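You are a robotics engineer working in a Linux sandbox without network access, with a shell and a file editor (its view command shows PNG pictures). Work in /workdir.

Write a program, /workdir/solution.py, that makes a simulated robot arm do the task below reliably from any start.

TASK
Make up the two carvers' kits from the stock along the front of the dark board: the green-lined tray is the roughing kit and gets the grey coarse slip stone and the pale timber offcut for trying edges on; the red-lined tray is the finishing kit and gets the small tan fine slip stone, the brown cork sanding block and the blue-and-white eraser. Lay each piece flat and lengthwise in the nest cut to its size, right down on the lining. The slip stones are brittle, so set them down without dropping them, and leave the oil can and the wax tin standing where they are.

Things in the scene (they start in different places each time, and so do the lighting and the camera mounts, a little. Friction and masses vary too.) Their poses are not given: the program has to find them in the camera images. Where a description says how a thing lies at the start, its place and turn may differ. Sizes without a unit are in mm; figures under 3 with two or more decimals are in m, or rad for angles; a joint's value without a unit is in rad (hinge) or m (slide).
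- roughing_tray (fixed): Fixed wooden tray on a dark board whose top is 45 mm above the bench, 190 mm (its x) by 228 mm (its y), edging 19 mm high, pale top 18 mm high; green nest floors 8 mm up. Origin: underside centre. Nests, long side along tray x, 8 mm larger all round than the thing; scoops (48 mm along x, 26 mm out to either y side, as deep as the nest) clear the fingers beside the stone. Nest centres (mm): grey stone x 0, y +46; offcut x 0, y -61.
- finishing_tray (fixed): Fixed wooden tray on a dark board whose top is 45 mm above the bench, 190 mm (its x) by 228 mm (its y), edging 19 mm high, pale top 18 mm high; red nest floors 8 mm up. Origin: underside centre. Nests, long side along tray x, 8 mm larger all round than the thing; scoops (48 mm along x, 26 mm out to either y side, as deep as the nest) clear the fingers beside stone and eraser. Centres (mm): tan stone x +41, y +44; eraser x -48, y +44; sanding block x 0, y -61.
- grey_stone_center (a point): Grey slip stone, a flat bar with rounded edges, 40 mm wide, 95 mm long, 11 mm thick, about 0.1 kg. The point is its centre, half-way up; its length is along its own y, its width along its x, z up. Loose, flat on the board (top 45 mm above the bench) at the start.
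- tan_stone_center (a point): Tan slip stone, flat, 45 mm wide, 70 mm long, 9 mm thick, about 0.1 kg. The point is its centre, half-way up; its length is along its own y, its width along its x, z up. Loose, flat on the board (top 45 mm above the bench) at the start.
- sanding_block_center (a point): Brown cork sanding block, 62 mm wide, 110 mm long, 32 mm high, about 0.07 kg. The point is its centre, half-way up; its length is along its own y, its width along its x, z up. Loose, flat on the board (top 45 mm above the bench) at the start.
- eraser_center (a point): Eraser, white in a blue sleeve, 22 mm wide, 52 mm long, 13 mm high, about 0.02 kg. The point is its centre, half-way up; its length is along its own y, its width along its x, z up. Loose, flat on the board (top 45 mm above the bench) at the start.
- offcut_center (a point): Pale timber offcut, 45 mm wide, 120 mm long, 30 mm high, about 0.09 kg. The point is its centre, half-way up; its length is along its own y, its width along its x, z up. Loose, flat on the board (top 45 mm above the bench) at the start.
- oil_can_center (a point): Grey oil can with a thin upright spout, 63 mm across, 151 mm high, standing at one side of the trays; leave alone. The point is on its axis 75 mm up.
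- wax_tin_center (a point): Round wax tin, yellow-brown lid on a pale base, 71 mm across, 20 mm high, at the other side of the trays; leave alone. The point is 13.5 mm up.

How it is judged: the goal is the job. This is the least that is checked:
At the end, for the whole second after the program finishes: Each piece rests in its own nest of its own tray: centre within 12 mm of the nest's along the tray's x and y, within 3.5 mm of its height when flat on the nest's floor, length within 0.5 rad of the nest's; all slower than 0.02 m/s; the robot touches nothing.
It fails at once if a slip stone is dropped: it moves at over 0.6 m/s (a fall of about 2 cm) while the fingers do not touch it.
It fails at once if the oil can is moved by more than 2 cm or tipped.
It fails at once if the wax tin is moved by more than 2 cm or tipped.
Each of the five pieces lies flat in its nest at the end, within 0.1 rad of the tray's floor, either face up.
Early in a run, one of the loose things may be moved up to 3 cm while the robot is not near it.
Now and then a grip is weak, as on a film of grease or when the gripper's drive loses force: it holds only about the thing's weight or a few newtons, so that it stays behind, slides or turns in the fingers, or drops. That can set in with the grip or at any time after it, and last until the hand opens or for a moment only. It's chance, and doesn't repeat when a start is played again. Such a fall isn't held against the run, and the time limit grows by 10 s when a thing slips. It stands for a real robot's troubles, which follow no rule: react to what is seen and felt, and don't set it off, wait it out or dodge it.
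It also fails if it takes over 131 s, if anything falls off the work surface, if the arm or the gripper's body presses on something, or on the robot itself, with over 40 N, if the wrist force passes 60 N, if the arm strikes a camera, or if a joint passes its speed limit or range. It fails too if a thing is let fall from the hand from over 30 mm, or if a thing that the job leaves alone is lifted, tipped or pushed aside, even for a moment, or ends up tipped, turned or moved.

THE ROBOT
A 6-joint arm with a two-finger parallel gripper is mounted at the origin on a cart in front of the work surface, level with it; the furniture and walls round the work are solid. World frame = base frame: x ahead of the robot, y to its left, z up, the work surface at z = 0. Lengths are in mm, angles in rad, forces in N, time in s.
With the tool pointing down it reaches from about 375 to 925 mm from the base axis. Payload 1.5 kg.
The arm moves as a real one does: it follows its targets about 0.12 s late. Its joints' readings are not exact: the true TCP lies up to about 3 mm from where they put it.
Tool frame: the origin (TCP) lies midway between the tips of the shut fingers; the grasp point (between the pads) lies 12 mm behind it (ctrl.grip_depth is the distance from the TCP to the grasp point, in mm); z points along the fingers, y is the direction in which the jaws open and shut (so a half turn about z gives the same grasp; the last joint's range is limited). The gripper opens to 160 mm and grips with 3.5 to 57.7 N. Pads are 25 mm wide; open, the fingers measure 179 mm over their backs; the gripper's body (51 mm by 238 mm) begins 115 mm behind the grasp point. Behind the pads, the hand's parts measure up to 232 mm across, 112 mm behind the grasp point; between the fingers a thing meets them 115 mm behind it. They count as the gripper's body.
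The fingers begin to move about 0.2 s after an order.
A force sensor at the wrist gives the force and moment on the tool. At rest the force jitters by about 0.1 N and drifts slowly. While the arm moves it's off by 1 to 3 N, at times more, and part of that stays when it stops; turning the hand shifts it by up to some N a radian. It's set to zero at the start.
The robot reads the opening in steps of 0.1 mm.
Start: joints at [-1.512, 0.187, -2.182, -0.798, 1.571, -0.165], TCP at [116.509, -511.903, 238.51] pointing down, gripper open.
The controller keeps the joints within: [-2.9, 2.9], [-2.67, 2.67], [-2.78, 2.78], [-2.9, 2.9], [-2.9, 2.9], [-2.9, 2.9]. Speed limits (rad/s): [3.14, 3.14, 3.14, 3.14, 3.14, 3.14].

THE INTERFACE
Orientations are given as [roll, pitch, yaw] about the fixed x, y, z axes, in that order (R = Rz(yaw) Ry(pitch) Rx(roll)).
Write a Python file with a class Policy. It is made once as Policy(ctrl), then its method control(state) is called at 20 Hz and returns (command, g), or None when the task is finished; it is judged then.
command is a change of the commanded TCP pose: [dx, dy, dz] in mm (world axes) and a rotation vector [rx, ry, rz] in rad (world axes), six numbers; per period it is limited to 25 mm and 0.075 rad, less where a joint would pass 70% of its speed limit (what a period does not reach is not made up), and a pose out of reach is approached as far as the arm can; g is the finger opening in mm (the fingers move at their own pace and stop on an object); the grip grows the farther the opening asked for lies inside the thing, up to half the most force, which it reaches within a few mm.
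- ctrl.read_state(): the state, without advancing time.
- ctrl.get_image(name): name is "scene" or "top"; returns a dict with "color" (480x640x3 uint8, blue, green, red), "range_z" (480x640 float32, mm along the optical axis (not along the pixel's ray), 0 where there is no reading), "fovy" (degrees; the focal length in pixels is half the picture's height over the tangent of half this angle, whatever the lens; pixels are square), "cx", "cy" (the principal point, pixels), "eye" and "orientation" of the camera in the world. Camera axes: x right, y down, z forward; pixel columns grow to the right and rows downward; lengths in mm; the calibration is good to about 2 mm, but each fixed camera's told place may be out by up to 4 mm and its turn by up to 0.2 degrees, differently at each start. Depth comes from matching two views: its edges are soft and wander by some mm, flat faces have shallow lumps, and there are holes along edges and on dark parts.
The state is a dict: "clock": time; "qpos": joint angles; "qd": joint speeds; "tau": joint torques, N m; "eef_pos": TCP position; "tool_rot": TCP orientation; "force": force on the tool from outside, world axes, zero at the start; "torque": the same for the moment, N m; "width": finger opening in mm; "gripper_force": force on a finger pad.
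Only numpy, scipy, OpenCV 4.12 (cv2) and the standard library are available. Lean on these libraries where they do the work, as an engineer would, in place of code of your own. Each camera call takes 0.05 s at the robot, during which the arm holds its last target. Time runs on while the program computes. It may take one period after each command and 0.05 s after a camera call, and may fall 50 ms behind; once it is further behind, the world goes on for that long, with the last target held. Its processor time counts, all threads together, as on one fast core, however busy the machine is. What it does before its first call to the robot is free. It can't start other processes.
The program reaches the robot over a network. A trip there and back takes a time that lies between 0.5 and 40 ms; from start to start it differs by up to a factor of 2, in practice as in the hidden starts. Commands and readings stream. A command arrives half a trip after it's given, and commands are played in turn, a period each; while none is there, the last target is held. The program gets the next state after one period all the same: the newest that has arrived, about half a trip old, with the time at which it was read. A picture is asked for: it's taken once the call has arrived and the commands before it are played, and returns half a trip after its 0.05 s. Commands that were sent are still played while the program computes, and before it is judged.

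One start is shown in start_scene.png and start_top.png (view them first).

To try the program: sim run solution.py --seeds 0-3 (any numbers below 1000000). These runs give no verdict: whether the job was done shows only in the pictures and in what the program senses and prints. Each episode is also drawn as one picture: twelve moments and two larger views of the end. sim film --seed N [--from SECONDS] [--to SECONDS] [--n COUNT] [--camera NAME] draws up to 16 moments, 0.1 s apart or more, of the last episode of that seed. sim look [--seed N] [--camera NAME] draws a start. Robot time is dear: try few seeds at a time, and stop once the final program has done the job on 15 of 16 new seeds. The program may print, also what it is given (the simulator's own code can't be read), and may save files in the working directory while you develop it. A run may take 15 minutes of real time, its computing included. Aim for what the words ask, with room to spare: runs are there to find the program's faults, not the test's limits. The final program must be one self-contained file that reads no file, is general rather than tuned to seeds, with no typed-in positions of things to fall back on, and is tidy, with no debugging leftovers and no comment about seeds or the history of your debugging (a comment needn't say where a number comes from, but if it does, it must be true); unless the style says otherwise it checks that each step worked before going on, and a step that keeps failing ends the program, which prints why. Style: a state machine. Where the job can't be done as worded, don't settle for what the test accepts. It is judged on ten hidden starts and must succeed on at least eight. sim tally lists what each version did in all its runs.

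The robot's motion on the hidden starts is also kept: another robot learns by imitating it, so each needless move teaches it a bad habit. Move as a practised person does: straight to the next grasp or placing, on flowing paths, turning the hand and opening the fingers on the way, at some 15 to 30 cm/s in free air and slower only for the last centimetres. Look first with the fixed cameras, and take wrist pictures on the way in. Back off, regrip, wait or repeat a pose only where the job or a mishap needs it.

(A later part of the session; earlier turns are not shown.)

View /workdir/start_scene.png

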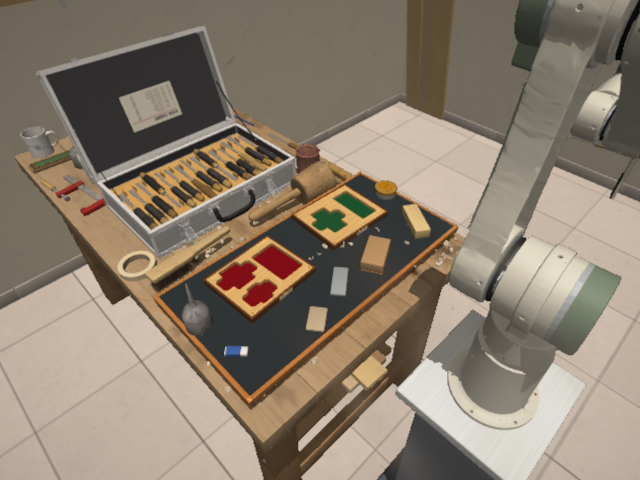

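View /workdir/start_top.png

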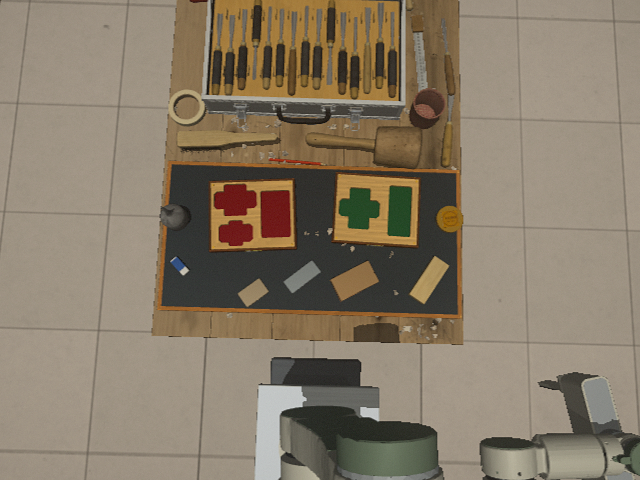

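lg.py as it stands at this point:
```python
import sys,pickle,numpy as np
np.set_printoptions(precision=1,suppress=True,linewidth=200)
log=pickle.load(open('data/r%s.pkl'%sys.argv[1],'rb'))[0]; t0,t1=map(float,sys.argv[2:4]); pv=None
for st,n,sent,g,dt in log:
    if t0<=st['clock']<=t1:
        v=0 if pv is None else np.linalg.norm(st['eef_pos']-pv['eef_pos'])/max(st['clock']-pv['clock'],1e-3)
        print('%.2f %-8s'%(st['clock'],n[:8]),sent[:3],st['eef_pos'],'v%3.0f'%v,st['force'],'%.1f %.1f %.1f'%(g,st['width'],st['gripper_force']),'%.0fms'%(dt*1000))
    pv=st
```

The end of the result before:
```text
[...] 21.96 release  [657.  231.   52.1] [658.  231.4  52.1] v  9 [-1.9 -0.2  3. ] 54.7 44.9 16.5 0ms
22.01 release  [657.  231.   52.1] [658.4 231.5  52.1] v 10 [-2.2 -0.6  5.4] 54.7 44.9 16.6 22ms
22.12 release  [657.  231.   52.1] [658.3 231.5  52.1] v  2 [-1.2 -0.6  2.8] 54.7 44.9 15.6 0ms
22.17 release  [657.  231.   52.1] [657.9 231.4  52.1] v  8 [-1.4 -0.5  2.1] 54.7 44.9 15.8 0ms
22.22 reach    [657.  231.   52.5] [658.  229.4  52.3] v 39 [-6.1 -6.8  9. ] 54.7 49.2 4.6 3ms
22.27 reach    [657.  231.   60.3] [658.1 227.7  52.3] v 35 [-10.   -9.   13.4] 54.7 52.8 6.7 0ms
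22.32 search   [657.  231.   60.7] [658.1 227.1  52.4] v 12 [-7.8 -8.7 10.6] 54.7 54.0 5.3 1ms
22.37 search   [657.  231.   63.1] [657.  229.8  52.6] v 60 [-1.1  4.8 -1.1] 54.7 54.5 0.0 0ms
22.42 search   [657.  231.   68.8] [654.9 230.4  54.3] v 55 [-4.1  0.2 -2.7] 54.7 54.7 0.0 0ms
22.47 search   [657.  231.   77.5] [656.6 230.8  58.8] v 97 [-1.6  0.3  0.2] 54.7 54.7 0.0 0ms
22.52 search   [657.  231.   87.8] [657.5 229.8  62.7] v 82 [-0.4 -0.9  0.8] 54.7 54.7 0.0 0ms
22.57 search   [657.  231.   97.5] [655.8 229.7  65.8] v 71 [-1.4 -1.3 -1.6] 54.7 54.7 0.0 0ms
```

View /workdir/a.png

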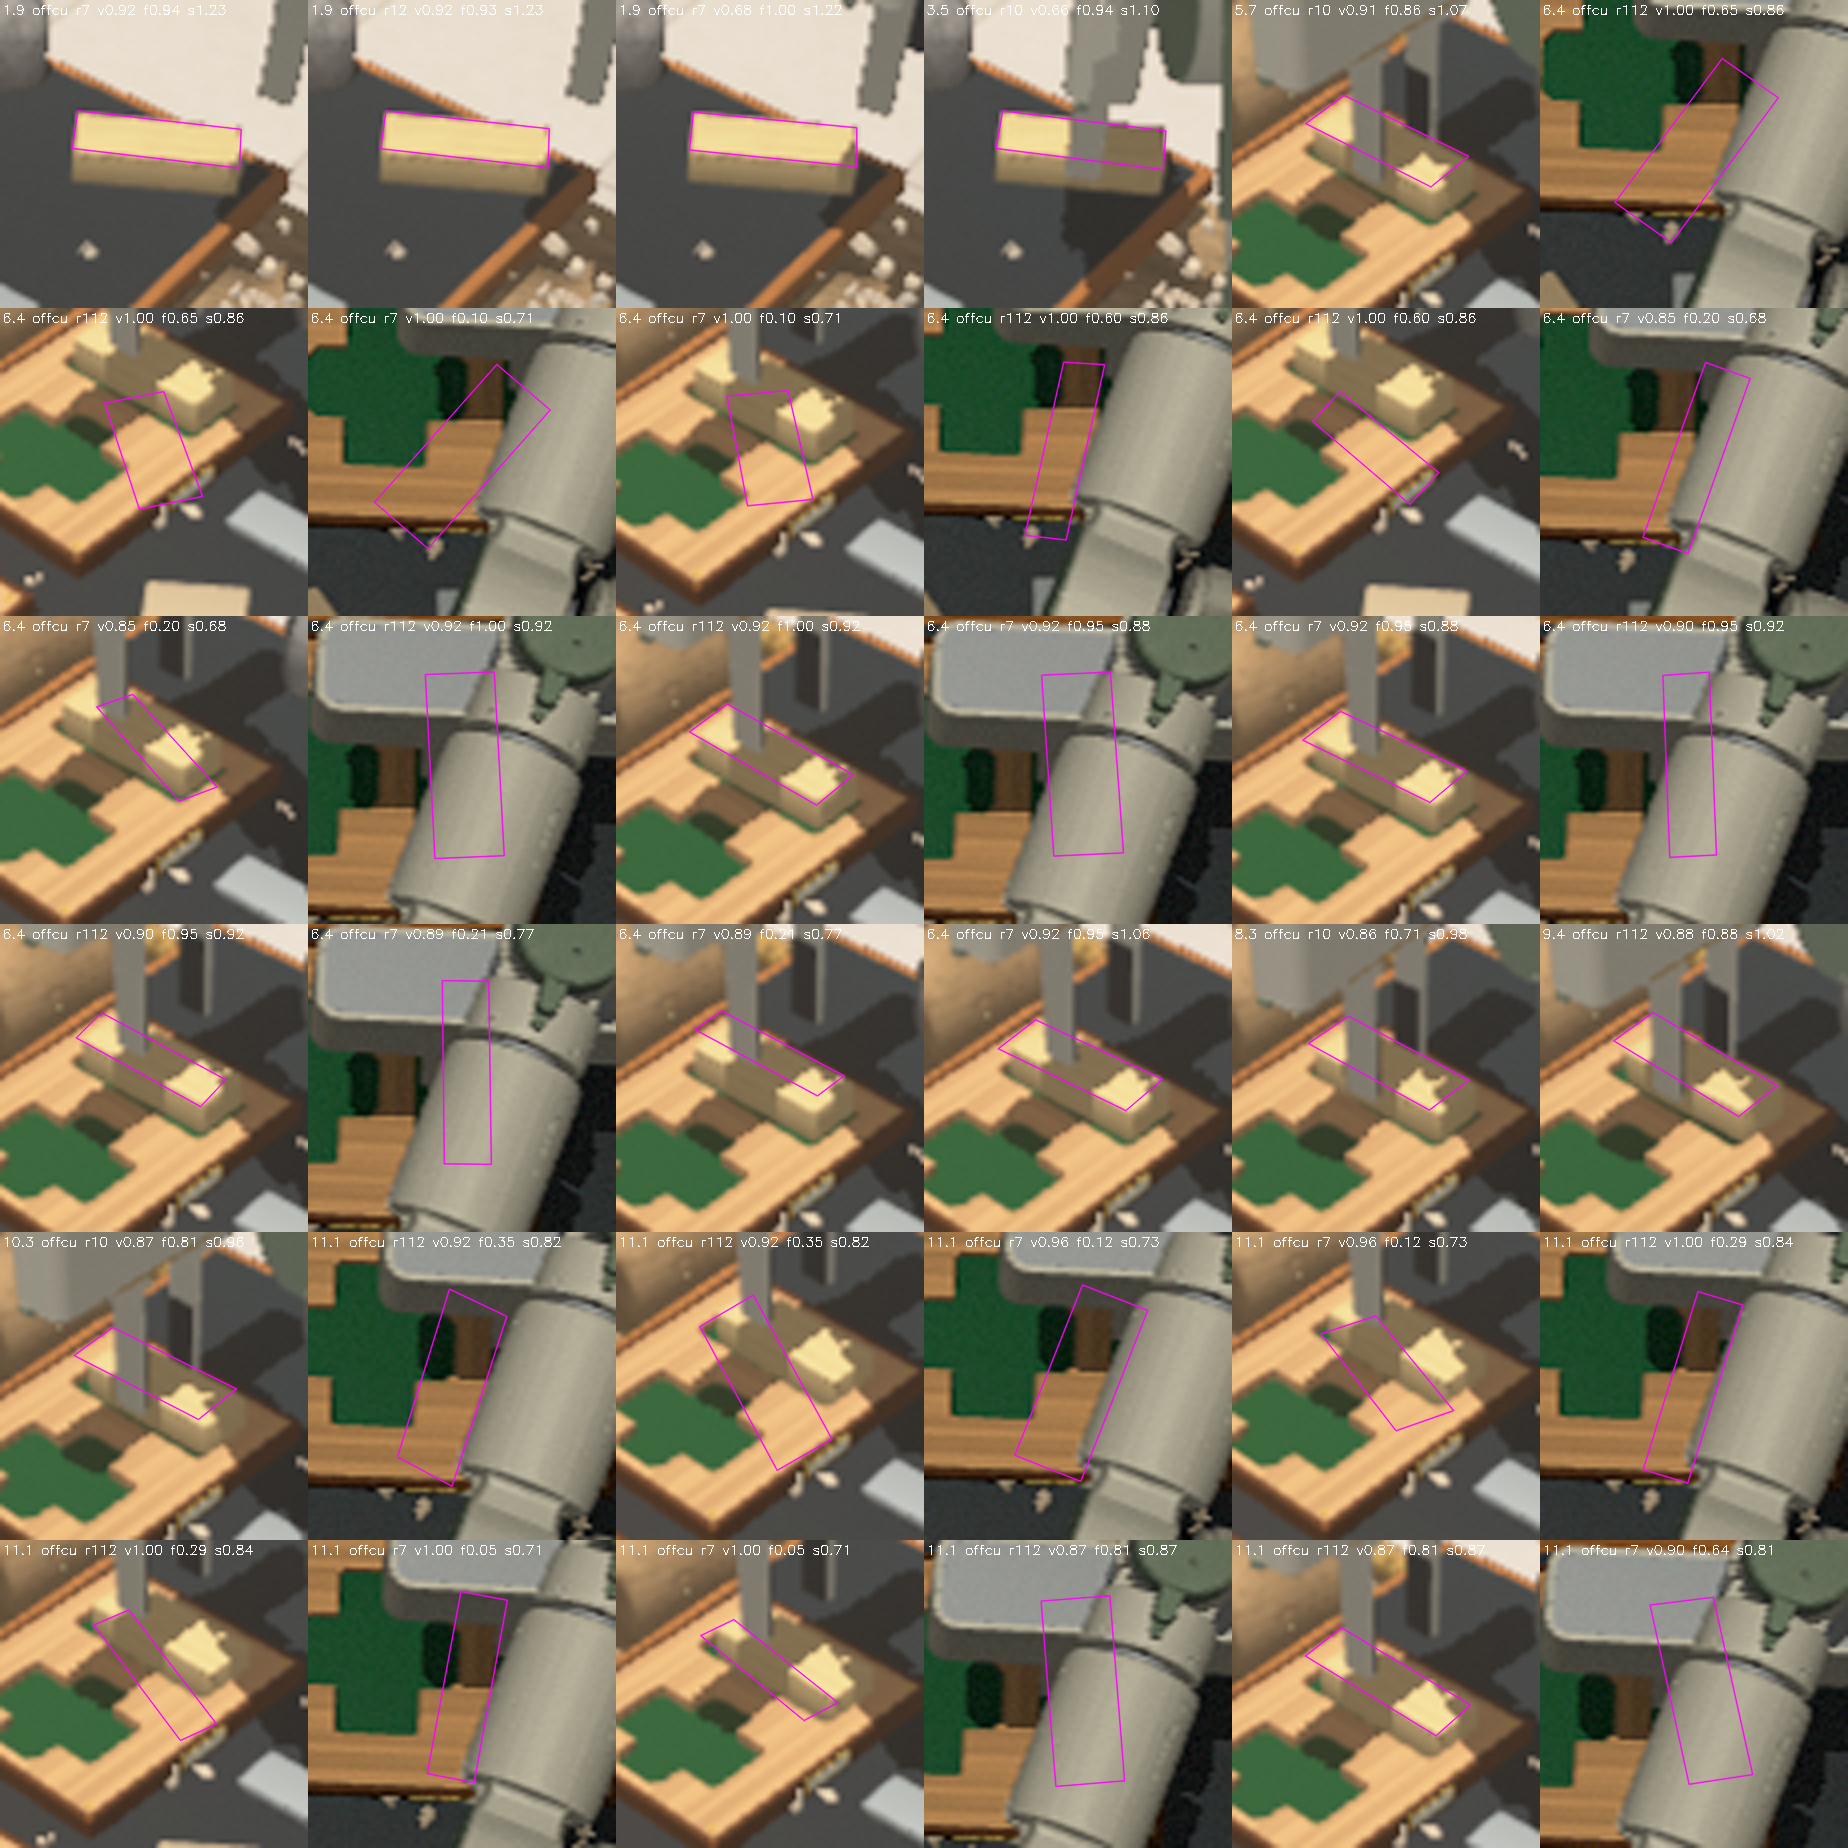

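```bash
cd /workdir; python3 lg.py 32113 16.7 21.3; python3 lg.py 32113 24.5 27
```

View /workdir/pics/film_8_0.png

```text
16.70 reach    [619.1 -43.3 109.8] [619.8 -43.4 111.1] v 42 [-1.8 -0.3 -0.1] 49.8 49.7 0.0 341ms
17.18 reach    [617.6 -43.  109.8] [618.8 -43.2 109. ] v  5 [-1.3 -0.6  0.1] 49.8 49.7 0.0 0ms
17.23 reach    [613.7 -42.  109.8] [618.8 -43.2 108.9] v  0 [-1.3 -0.8 -0. ] 49.8 49.7 0.0 0ms
17.27 reach    [606.9 -40.3 109.8] [618.7 -43.2 109. ] v  1 [-0.9 -0.7 -0.5] 71.0 49.7 0.0 0ms
17.32 reach    [597.2 -37.8 109.8] [618.3 -43.2 109.6] v 15 [-0.4 -0.9 -0.3] 71.0 49.7 0.0 0ms
17.38 reach    [585.2 -34.8 109.8] [615.8 -42.7 110.2] v 53 [ 0.3 -1.3 -0.2] 71.0 49.7 0.0 0ms
17.43 reach    [571.8 -31.4 109.8] [610.1 -41.4 110.3] v116 [-0.1 -0.9 -0.6] 71.0 49.7 0.0 0ms
17.48 reach    [558.3 -28.  109.8] [601.5 -39.4 110.3] v176 [ 0.8 -0.4 -1. ] 71.0 49.7 0.0 0ms
17.52 reach    [544.7 -24.6 109.7] [590.5 -36.6 110.3] v227 [-0.3  0.2 -1.2] 71.0 53.1 0.0 0ms
17.57 reach    [531.1 -21.1 109.1] [577.8 -33.3 110.3] v263 [-1.3  0.  -0.9] 71.0 60.8 0.0 0ms
17.62 reach    [517.5 -17.7 107.5] [564.3 -29.9 110.3] v279 [-1.2  0.2 -1. ] 71.0 67.3 0.0 0ms
17.68 reach    [504.  -14.3 104.7] [550.8 -26.4 110.4] v278 [-2.3  0.2 -0.2] 71.0 69.7 0.0 0ms
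17.73 reach    [490.4 -10.9 100.5] [537.7 -23.  110.4] v271 [-2.6 -1.   0.1] 71.0 70.5 0.0 32ms
17.84 reach    [477.2  -7.6  95. ] [508.1 -15.3 106. ] v264 [-5.3  0.5 -1. ] 71.0 71.0 0.0 0ms
17.89 reach    [465.6  -4.6  88.4] [502.6 -13.9 104.7] v116 [-0.4  0.  -1.8] 71.0 71.0 0.0 1ms
17.94 reach    [456.5  -2.3  81.3] [498.5 -13.2 105.3] v 85 [ 1.2 -2.1  3.3] 71.0 71.0 0.0 0ms
17.99 reach    [450.3  -0.8  74.1] [488.8 -10.1 101.9] v214 [-0.5 -0.1  2.1] 71.0 71.0 0.0 0ms
18.04 reach    [447.    0.1  67.4] [475.5  -7.   94.8] v308 [-2.9 -1.2  0.4] 71.0 71.0 0.0 0ms
18.09 reach    [445.8   0.4  61.6] [464.   -4.   86.9] v286 [-4.1 -1.   0.2] 71.0 71.0 0.0 0ms
18.14 reach    [445.7   0.4  57. ] [455.7  -2.   79.2] v230 [-4.6 -1.1 -0.2] 71.0 71.0 0.0 0ms
18.19 reach    [445.7   0.4  53.7] [450.7  -0.9  71.8] v180 [-3.8 -2.1 -0.9] 71.0 71.0 0.0 0ms
18.24 reach    [445.7   0.4  51.5] [448.3  -0.3  65.2] v140 [-3.3 -1.7 -1.3] 71.0 71.0 0.0 0ms
18.29 reach    [445.7   0.4  50.2] [447.7  -0.3  59.9] v108 [-1.4 -1.4 -0.8] 71.0 71.0 0.0 0ms
18.34 reach    [445.7   0.4  49.5] [447.8  -0.3  56. ] v 78 [-1.6 -1.6 -0.6] 71.0 71.0 0.0 0ms
18.39 reach    [445.7   0.4  49. ] [447.8  -0.3  53.3] v 54 [-1.4 -1.3 -0.2] 71.0 71.0 0.0 0ms
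18.44 reach    [445.7   0.4  48.5] [447.8  -0.2  51.6] v 34 [-1.7 -1.2 -0.4] 71.0 71.0 0.0 0ms
18.49 reach    [445.7   0.4  48. ] [447.9  -0.3  50.8] v 15 [-1.3 -1.4 -0. ] 71.0 71.0 0.0 0ms
18.54 reach    [445.7   0.4  47.5] [447.9  -0.2  50.4] v  8 [-1.5 -1.4  0.4] 71.0 71.0 0.0 0ms
18.59 reach    [445.7   0.4  47. ] [447.7  -0.1  50.1] v  8 [-1.6 -1.2  0.4] 71.0 71.0 0.0 0ms
18.64 reach    [445.7   0.4  46.5] [447.5  -0.   49.6] v 11 [-1.8 -1.2  0.2] 71.0 71.0 0.0 0ms
18.69 reach    [445.7   0.4  46. ] [447.2   0.1  48.9] v 14 [-1.7 -1.2 -0. ] 71.0 71.0 0.0 0ms
18.74 reach    [445.7   0.4  45.5] [446.9   0.2  48.2] v 15 [-1.8 -1.4  0.1] 71.0 71.0 0.0 0ms
18.79 reach    [445.7   0.4  45. ] [446.6   0.2  47.5] v 15 [-1.4 -1.3  0. ] 71.0 71.0 0.0 0ms
18.84 reach    [445.7   0.4  44.5] [446.4   0.3  46.8] v 15 [-1.8 -1.2 -0.3] 71.0 71.0 0.0 0ms
18.89 reach    [445.7   0.4  44. ] [446.2   0.3  46.1] v 14 [-1.2 -1.5  0.1] 71.0 71.0 0.0 0ms
18.94 reach    [445.7   0.4  43.5] [446.1   0.3  45.5] v 13 [-1.2 -1.6  0. ] 71.0 71.0 0.0 0ms
18.99 reach    [445.7   0.4  43. ] [446.    0.4  44.9] v 12 [-1.5 -1.7 -0.2] 71.0 71.0 0.1 0ms
19.04 grip     [445.7   0.4  45.6] [446.1   0.4  44.8] v  2 [-6.2 -1.6 10.7] 39.0 71.0 5.3 0ms
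19.09 grip     [445.7   0.4  45.6] [446.1   0.4  44.8] v  2 [-9.9 -1.9 20.5] 39.0 71.1 10.3 0ms
19.14 grip     [445.7   0.4  45.6] [446.1   0.4  44.8] v  1 [-8.  -1.7 17. ] 39.0 71.1 8.6 0ms
19.19 grip     [445.7   0.4  45.6] [446.    0.4  44.9] v  3 [-1.2 -1.3  0.1] 39.0 71.0 0.0 0ms
19.24 grip     [445.7   0.4  45.6] [445.5   0.4  45.2] v 11 [-2.2 -1.2  0.1] 39.0 71.0 0.0 0ms
19.29 grip     [445.7   0.4  45.6] [445.5   0.5  45.4] v  5 [-1.6 -1.2 -0.2] 39.0 67.7 0.0 0ms
19.34 grip     [445.7   0.4  45.6] [445.6   0.4  45.5] v  3 [-1.5 -1.4 -0.2] 39.0 59.9 0.0 0ms
19.39 grip     [445.7   0.4  45.6] [445.3   0.5  45.3] v  6 [-1.8 -1.2 -0.3] 39.0 50.6 0.0 0ms
19.44 grip     [445.7   0.4  45.6] [445.3   0.5  45.3] v  2 [-1.7 -1.7 -0.4] 39.0 44.7 28.8 0ms
19.49 grip     [445.7   0.4  45.6] [445.3   0.5  45.3] v  0 [-1.2 -1.5 -0.4] 42.7 44.7 28.8 0ms
19.54 carry    [445.7   0.4  46.1] [445.2   0.6  45.3] v  1 [-1.3 -1.4 -0.7] 42.7 44.7 28.8 25ms
19.66 carry    [445.7   0.4  48.7] [445.2   0.5  45.3] v  1 [-1.5 -0.9 -0.9] 42.7 44.7 28.8 0ms
19.71 carry    [446.1   0.9  54.6] [445.1   0.5  45.4] v  1 [-1.5 -1.2 -0.8] 42.7 44.7 28.8 0ms
19.76 carry    [447.9   2.8  63.2] [444.8   0.6  45.6] v  8 [-1.3 -1.3 -1.8] 42.7 44.7 28.8 0ms
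19.81 carry    [451.4   6.7  72.4] [443.9   0.7  46.8] v 31 [-1.5 -1.7 -3.1] 42.7 44.7 28.8 0ms
19.86 carry    [457.   12.8  79.9] [443.2   1.2  50.6] v 77 [-2.5 -2.4 -3.6] 42.7 44.7 28.8 0ms
19.91 carry    [464.6  21.   84.3] [444.    2.7  57.3] v139 [-3.  -2.8 -2.6] 42.7 44.7 28.8 0ms
19.96 carry    [473.4  30.7  85.7] [447.4   5.8  66.2] v200 [-3.1 -2.9 -0.8] 42.7 44.9 19.6 0ms
20.01 carry    [482.9  41.   85.8] [453.6  10.8  75.4] v244 [-2.9 -2.6 -0.3] 42.7 44.9 16.4 0ms
20.06 carry    [492.3  51.3  85.8] [461.9  17.9  82.7] v262 [-2.2 -2.5  0.2] 42.7 44.9 16.1 0ms
20.11 carry    [501.8  61.6  85.8] [471.   26.6  86.6] v265 [-1.2 -2.9  0.9] 42.7 44.9 16.0 0ms
20.16 carry    [511.2  71.9  85.8] [479.9  36.5  87.7] v266 [-1.5 -2.7  0.1] 42.7 44.9 16.0 0ms
20.21 carry    [520.7  82.3  85.8] [488.5  46.8  87.4] v268 [-2.5 -1.6 -0.6] 42.7 44.9 16.0 0ms
20.26 carry    [530.2  92.6  85.8] [497.5  57.3  87. ] v276 [-1.4 -1.3 -0.6] 42.7 44.9 16.0 0ms
20.31 carry    [539.6 102.9  85.8] [506.5  67.7  86.6] v275 [-1.5 -0.7 -1.6] 42.7 44.9 16.0 0ms
20.36 carry    [549.1 113.2  85.8] [515.6  78.1  86.2] v276 [-2.4 -1.5 -1.6] 42.7 44.9 16.0 0ms
20.41 carry    [558.5 123.5  85.8] [524.8  88.4  85.9] v278 [-1.8 -0.6 -1.3] 42.7 44.9 16.0 0ms
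20.46 carry    [568.  133.9  85.8] [534.1  98.7  85.7] v277 [-2.1 -0.9 -1.1] 42.7 44.9 16.0 0ms
20.51 carry    [577.5 144.2  85.8] [543.4 109.   85.5] v278 [-2.2 -1.3 -1.3] 42.7 44.9 16.0 0ms
20.56 carry    [586.9 154.5  85.8] [552.7 119.3  85.3] v277 [-1.6 -0.8 -1.2] 42.7 44.9 16.0 0ms
20.61 carry    [596.4 164.8  85.8] [562.  129.6  85.2] v277 [-0.9 -0.9 -1.6] 42.7 44.9 16.0 0ms
20.66 carry    [605.8 175.1  85.8] [571.3 139.9  85. ] v277 [-1.3 -1.3 -1.7] 42.7 44.9 16.0 0ms
20.71 carry    [615.3 185.5  85.8] [580.6 150.1  84.8] v277 [-1.4 -1.  -2.1] 42.7 44.9 16.0 0ms
20.76 carry    [624.8 195.8  85.8] [590.  160.4  84.6] v277 [-2.3 -1.  -2.2] 42.7 44.9 16.0 0ms
20.81 carry    [634.  205.9  85.5] [599.3 170.6  84.3] v277 [-2.4 -1.3 -0.8] 42.7 44.9 16.0 0ms
20.86 carry    [642.3 214.9  84.2] [608.6 180.9  84.1] v277 [-1.4 -1.3 -0.9] 42.7 44.9 16.0 0ms
20.91 carry    [648.8 222.   81.6] [618.  191.2  83.9] v278 [-1.5 -1.1 -1.8] 42.7 44.9 16.0 0ms
20.96 carry    [653.4 227.   77.8] [627.3 201.3  83.6] v276 [-0.9 -0.8 -0.6] 42.7 44.9 16.0 0ms
21.01 carry    [655.9 229.8  73. ] [636.2 210.8  83. ] v261 [-1.4  0.5 -0.7] 42.7 44.9 16.0 0ms
21.06 carry    [656.9 230.8  68. ] [643.9 219.   81.5] v226 [-0.4  0.1 -0.1] 42.7 44.9 16.0 0ms
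21.11 carry    [657.  231.   63.6] [649.5 225.   78.4] v176 [0.7 0.9 0.5] 42.7 44.9 16.0 0ms
21.16 carry    [657.  231.   60.1] [652.5 228.8  73.8] v134 [0.2 0.7 0.3] 42.7 44.9 16.0 0ms
21.21 carry    [657.  231.   57.7] [653.2 230.3  68. ] v121 [-0.5  0.1 -0.3] 42.7 44.9 16.0 0ms
21.26 carry    [657.  231.   56.4] [652.8 230.4  62.2] v115 [-0.7 -0.2 -1.7] 42.7 44.9 16.0 0ms
24.53 reach    [543.6 274.  159.2] [589.2 257.4 163.2] v280 [-1.4 -1.2  0.6] 88.0 83.3 0.0 0ms
24.58 reach    [530.5 278.9 156.8] [576.3 262.6 163.5] v277 [-1.3 -0.2  1. ] 88.0 86.3 0.0 1ms
24.63 reach    [517.4 283.9 153.1] [563.6 267.8 163.6] v276 [-1.3  0.3  0.2] 88.0 87.5 0.0 0ms
24.68 reach    [504.3 288.9 148. ] [550.9 273.  163.1] v274 [-1.7  0.6  0.8] 88.0 87.8 0.0 0ms
24.73 reach    [491.2 293.8 141.6] [538.2 278.2 161.6] v275 [-2.  -0.4  0.6] 88.0 87.9 0.0 0ms
24.78 reach    [478.1 298.8 134.3] [525.5 283.4 158.8] v280 [-2.  -0.1  1.2] 88.0 88.0 0.0 0ms
24.83 reach    [465.1 303.7 126.5] [512.7 288.5 154.5] v289 [-0.7  0.5  0.3] 88.0 88.0 0.0 21ms
24.95 reach    [452.9 308.3 118.5] [482.6 298.9 139.8] v300 [-5.2  2.4 -2.5] 88.0 88.0 0.0 0ms
25.00 reach    [442.6 312.2 110.5] [477.4 299.9 136.3] v128 [-1.2 -1.9 -1.9] 88.0 88.0 0.0 0ms
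25.05 reach    [434.9 315.1 102.5] [473.8 303.9 134.6] v112 [ 3.1 -1.5  2.8] 88.0 88.0 0.0 0ms
25.10 reach    [430.2 316.9  94.5] [463.8 309.8 128.7] v261 [-0.5  1.7  1.8] 88.0 88.0 0.0 0ms
25.15 reach    [427.9 317.8  86.8] [451.7 313.1 119.4] v313 [-2.3 -0.3 -0.1] 88.0 88.0 0.0 0ms
25.20 reach    [427.4 318.   79.8] [441.6 315.8 110.1] v278 [-2.4 -0.   0.1] 88.0 88.0 0.0 0ms
25.25 reach    [427.3 318.   73.9] [435.1 318.1 101.7] v218 [-1.7 -0.3  0.1] 88.0 88.0 0.0 0ms
25.30 reach    [427.3 318.   69.2] [431.8 319.4  93.8] v173 [-2.   0.4 -0.1] 88.0 88.0 0.0 0ms
25.35 reach    [427.3 318.   66. ] [430.5 320.   86.5] v150 [-2.1  0.3 -0.3] 88.0 88.0 0.0 0ms
25.40 reach    [427.3 318.   64. ] [430.2 320.1  79.9] v132 [-1.   0.4 -0.6] 88.0 88.0 0.0 0ms
25.45 reach    [427.3 318.   63.1] [430.2 319.9  74.5] v109 [-0.7  0.2 -1. ] 88.0 88.0 0.0 0ms
25.50 reach    [427.3 318.   62.8] [430.1 319.9  70.4] v 81 [-0.3  0.3 -0.7] 88.0 88.0 0.0 0ms
25.55 reach    [427.3 318.   62.8] [429.7 319.8  67.5] v 58 [-0.5 -0.  -0.8] 88.0 88.0 0.0 0ms
25.60 reach    [427.3 318.   62.8] [429.2 319.5  65.7] v 38 [-0.3 -0.3 -0.8] 88.0 88.0 0.0 0ms
25.65 reach    [427.3 318.   62.8] [428.9 319.3  64.9] v 17 [-0.6  0.1 -0.4] 88.0 88.0 0.0 0ms
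25.70 reach    [427.3 318.   62.8] [428.8 319.3  64.8] v  3 [-0.7  0.1  0.2] 88.0 88.0 0.0 1ms
25.75 grip     [427.3 318.   62.8] [428.8 319.3  64.9] v  2 [-0.5  0.1  0.4] 56.0 88.0 0.0 0ms
25.80 grip     [427.3 318.   62.8] [428.6 319.2  64.8] v  4 [-0.7  0.2  0.2] 56.0 88.0 0.0 1ms
25.85 grip     [427.3 318.   62.8] [428.4 319.1  64.5] v  8 [-0.6  0.1  0.2] 56.0 88.0 0.0 0ms
25.90 grip     [427.3 318.   62.8] [428.1 318.9  64.2] v  9 [-0.6  0.3  0. ] 56.0 88.0 0.0 0ms
25.95 grip     [427.3 318.   62.8] [427.9 318.7  63.9] v  8 [-0.4  0.2  0.3] 56.0 88.0 0.0 0ms
26.00 grip     [427.3 318.   62.8] [427.7 318.6  63.6] v  7 [-0.5  0.3  0.2] 56.0 84.7 0.0 0ms
26.05 grip     [427.3 318.   62.8] [427.5 318.6  63.4] v  5 [-0.5  0.3  0.3] 56.0 77.0 0.0 0ms
26.10 grip     [427.3 318.   62.8] [427.4 318.4  63.2] v  6 [-0.6  0.   0.4] 56.0 67.6 0.0 0ms
26.15 grip     [427.3 318.   62.8] [427.4 318.3  63.1] v  2 [-0.9 -0.1  1.2] 56.0 62.4 28.9 1ms
26.20 grip     [427.3 318.   62.8] [427.4 318.3  63.1] v  0 [-1.1  0.   1.1] 60.4 62.4 28.8 0ms
26.25 carry    [427.3 318.   63.3] [427.5 318.3  63.1] v  1 [-0.8  0.2  1.3] 60.4 62.4 28.9 21ms
26.36 carry    [427.4 318.   65.9] [427.6 318.3  63.1] v  1 [-1.   0.1  1.7] 60.4 62.4 28.9 0ms
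26.41 carry    [427.7 317.7  71.8] [427.6 318.3  63.1] v  0 [-1.   0.2  1.3] 60.4 62.4 28.8 0ms
26.46 carry    [429.1 316.2  80.3] [427.4 318.1  63.1] v  5 [-0.   0.6 -0.3] 60.4 62.4 28.8 0ms
26.51 carry    [432.3 313.   89.7] [426.2 317.   63.7] v 35 [-0.4  0.4 -2.5] 60.4 62.4 28.9 0ms
26.56 carry    [437.7 307.5  97.4] [424.9 316.1  67.1] v 74 [-1.3  0.6 -3.7] 60.4 62.4 28.9 0ms
26.61 carry    [445.1 300.  102. ] [425.6 314.9  74.2] v145 [-1.9  1.4 -1.6] 60.4 62.4 28.8 0ms
26.66 carry    [454.1 290.9 103.5] [428.5 312.7  83.3] v197 [-2.4  2.5 -0.5] 60.4 62.4 28.8 0ms
26.71 carry    [463.8 281.  103.6] [434.2 309.1  92.7] v232 [-2.4  1.6  0.1] 60.4 62.4 28.8 0ms
26.76 carry    [473.7 271.1 103.6] [442.2 303.5 100.3] v247 [-2.2  0.8  0.9] 60.4 62.4 28.8 0ms
26.81 carry    [483.5 261.1 103.6] [451.2 295.5 104.3] v253 [-2.1  0.9  0.8] 60.4 62.4 28.8 0ms
26.86 carry    [493.3 251.1 103.6] [460.2 285.8 105.1] v266 [-2.1  0.9  0.2] 60.4 62.4 28.8 0ms
26.91 carry    [503.1 241.2 103.6] [469.  275.3 104.6] v275 [-1.4  1.  -1.5] 60.4 62.4 28.8 0ms
26.96 carry    [513.  231.2 103.6] [478.5 265.1 104.2] v279 [-1.3 -0.4 -0.3] 60.4 62.4 28.8 0ms
```

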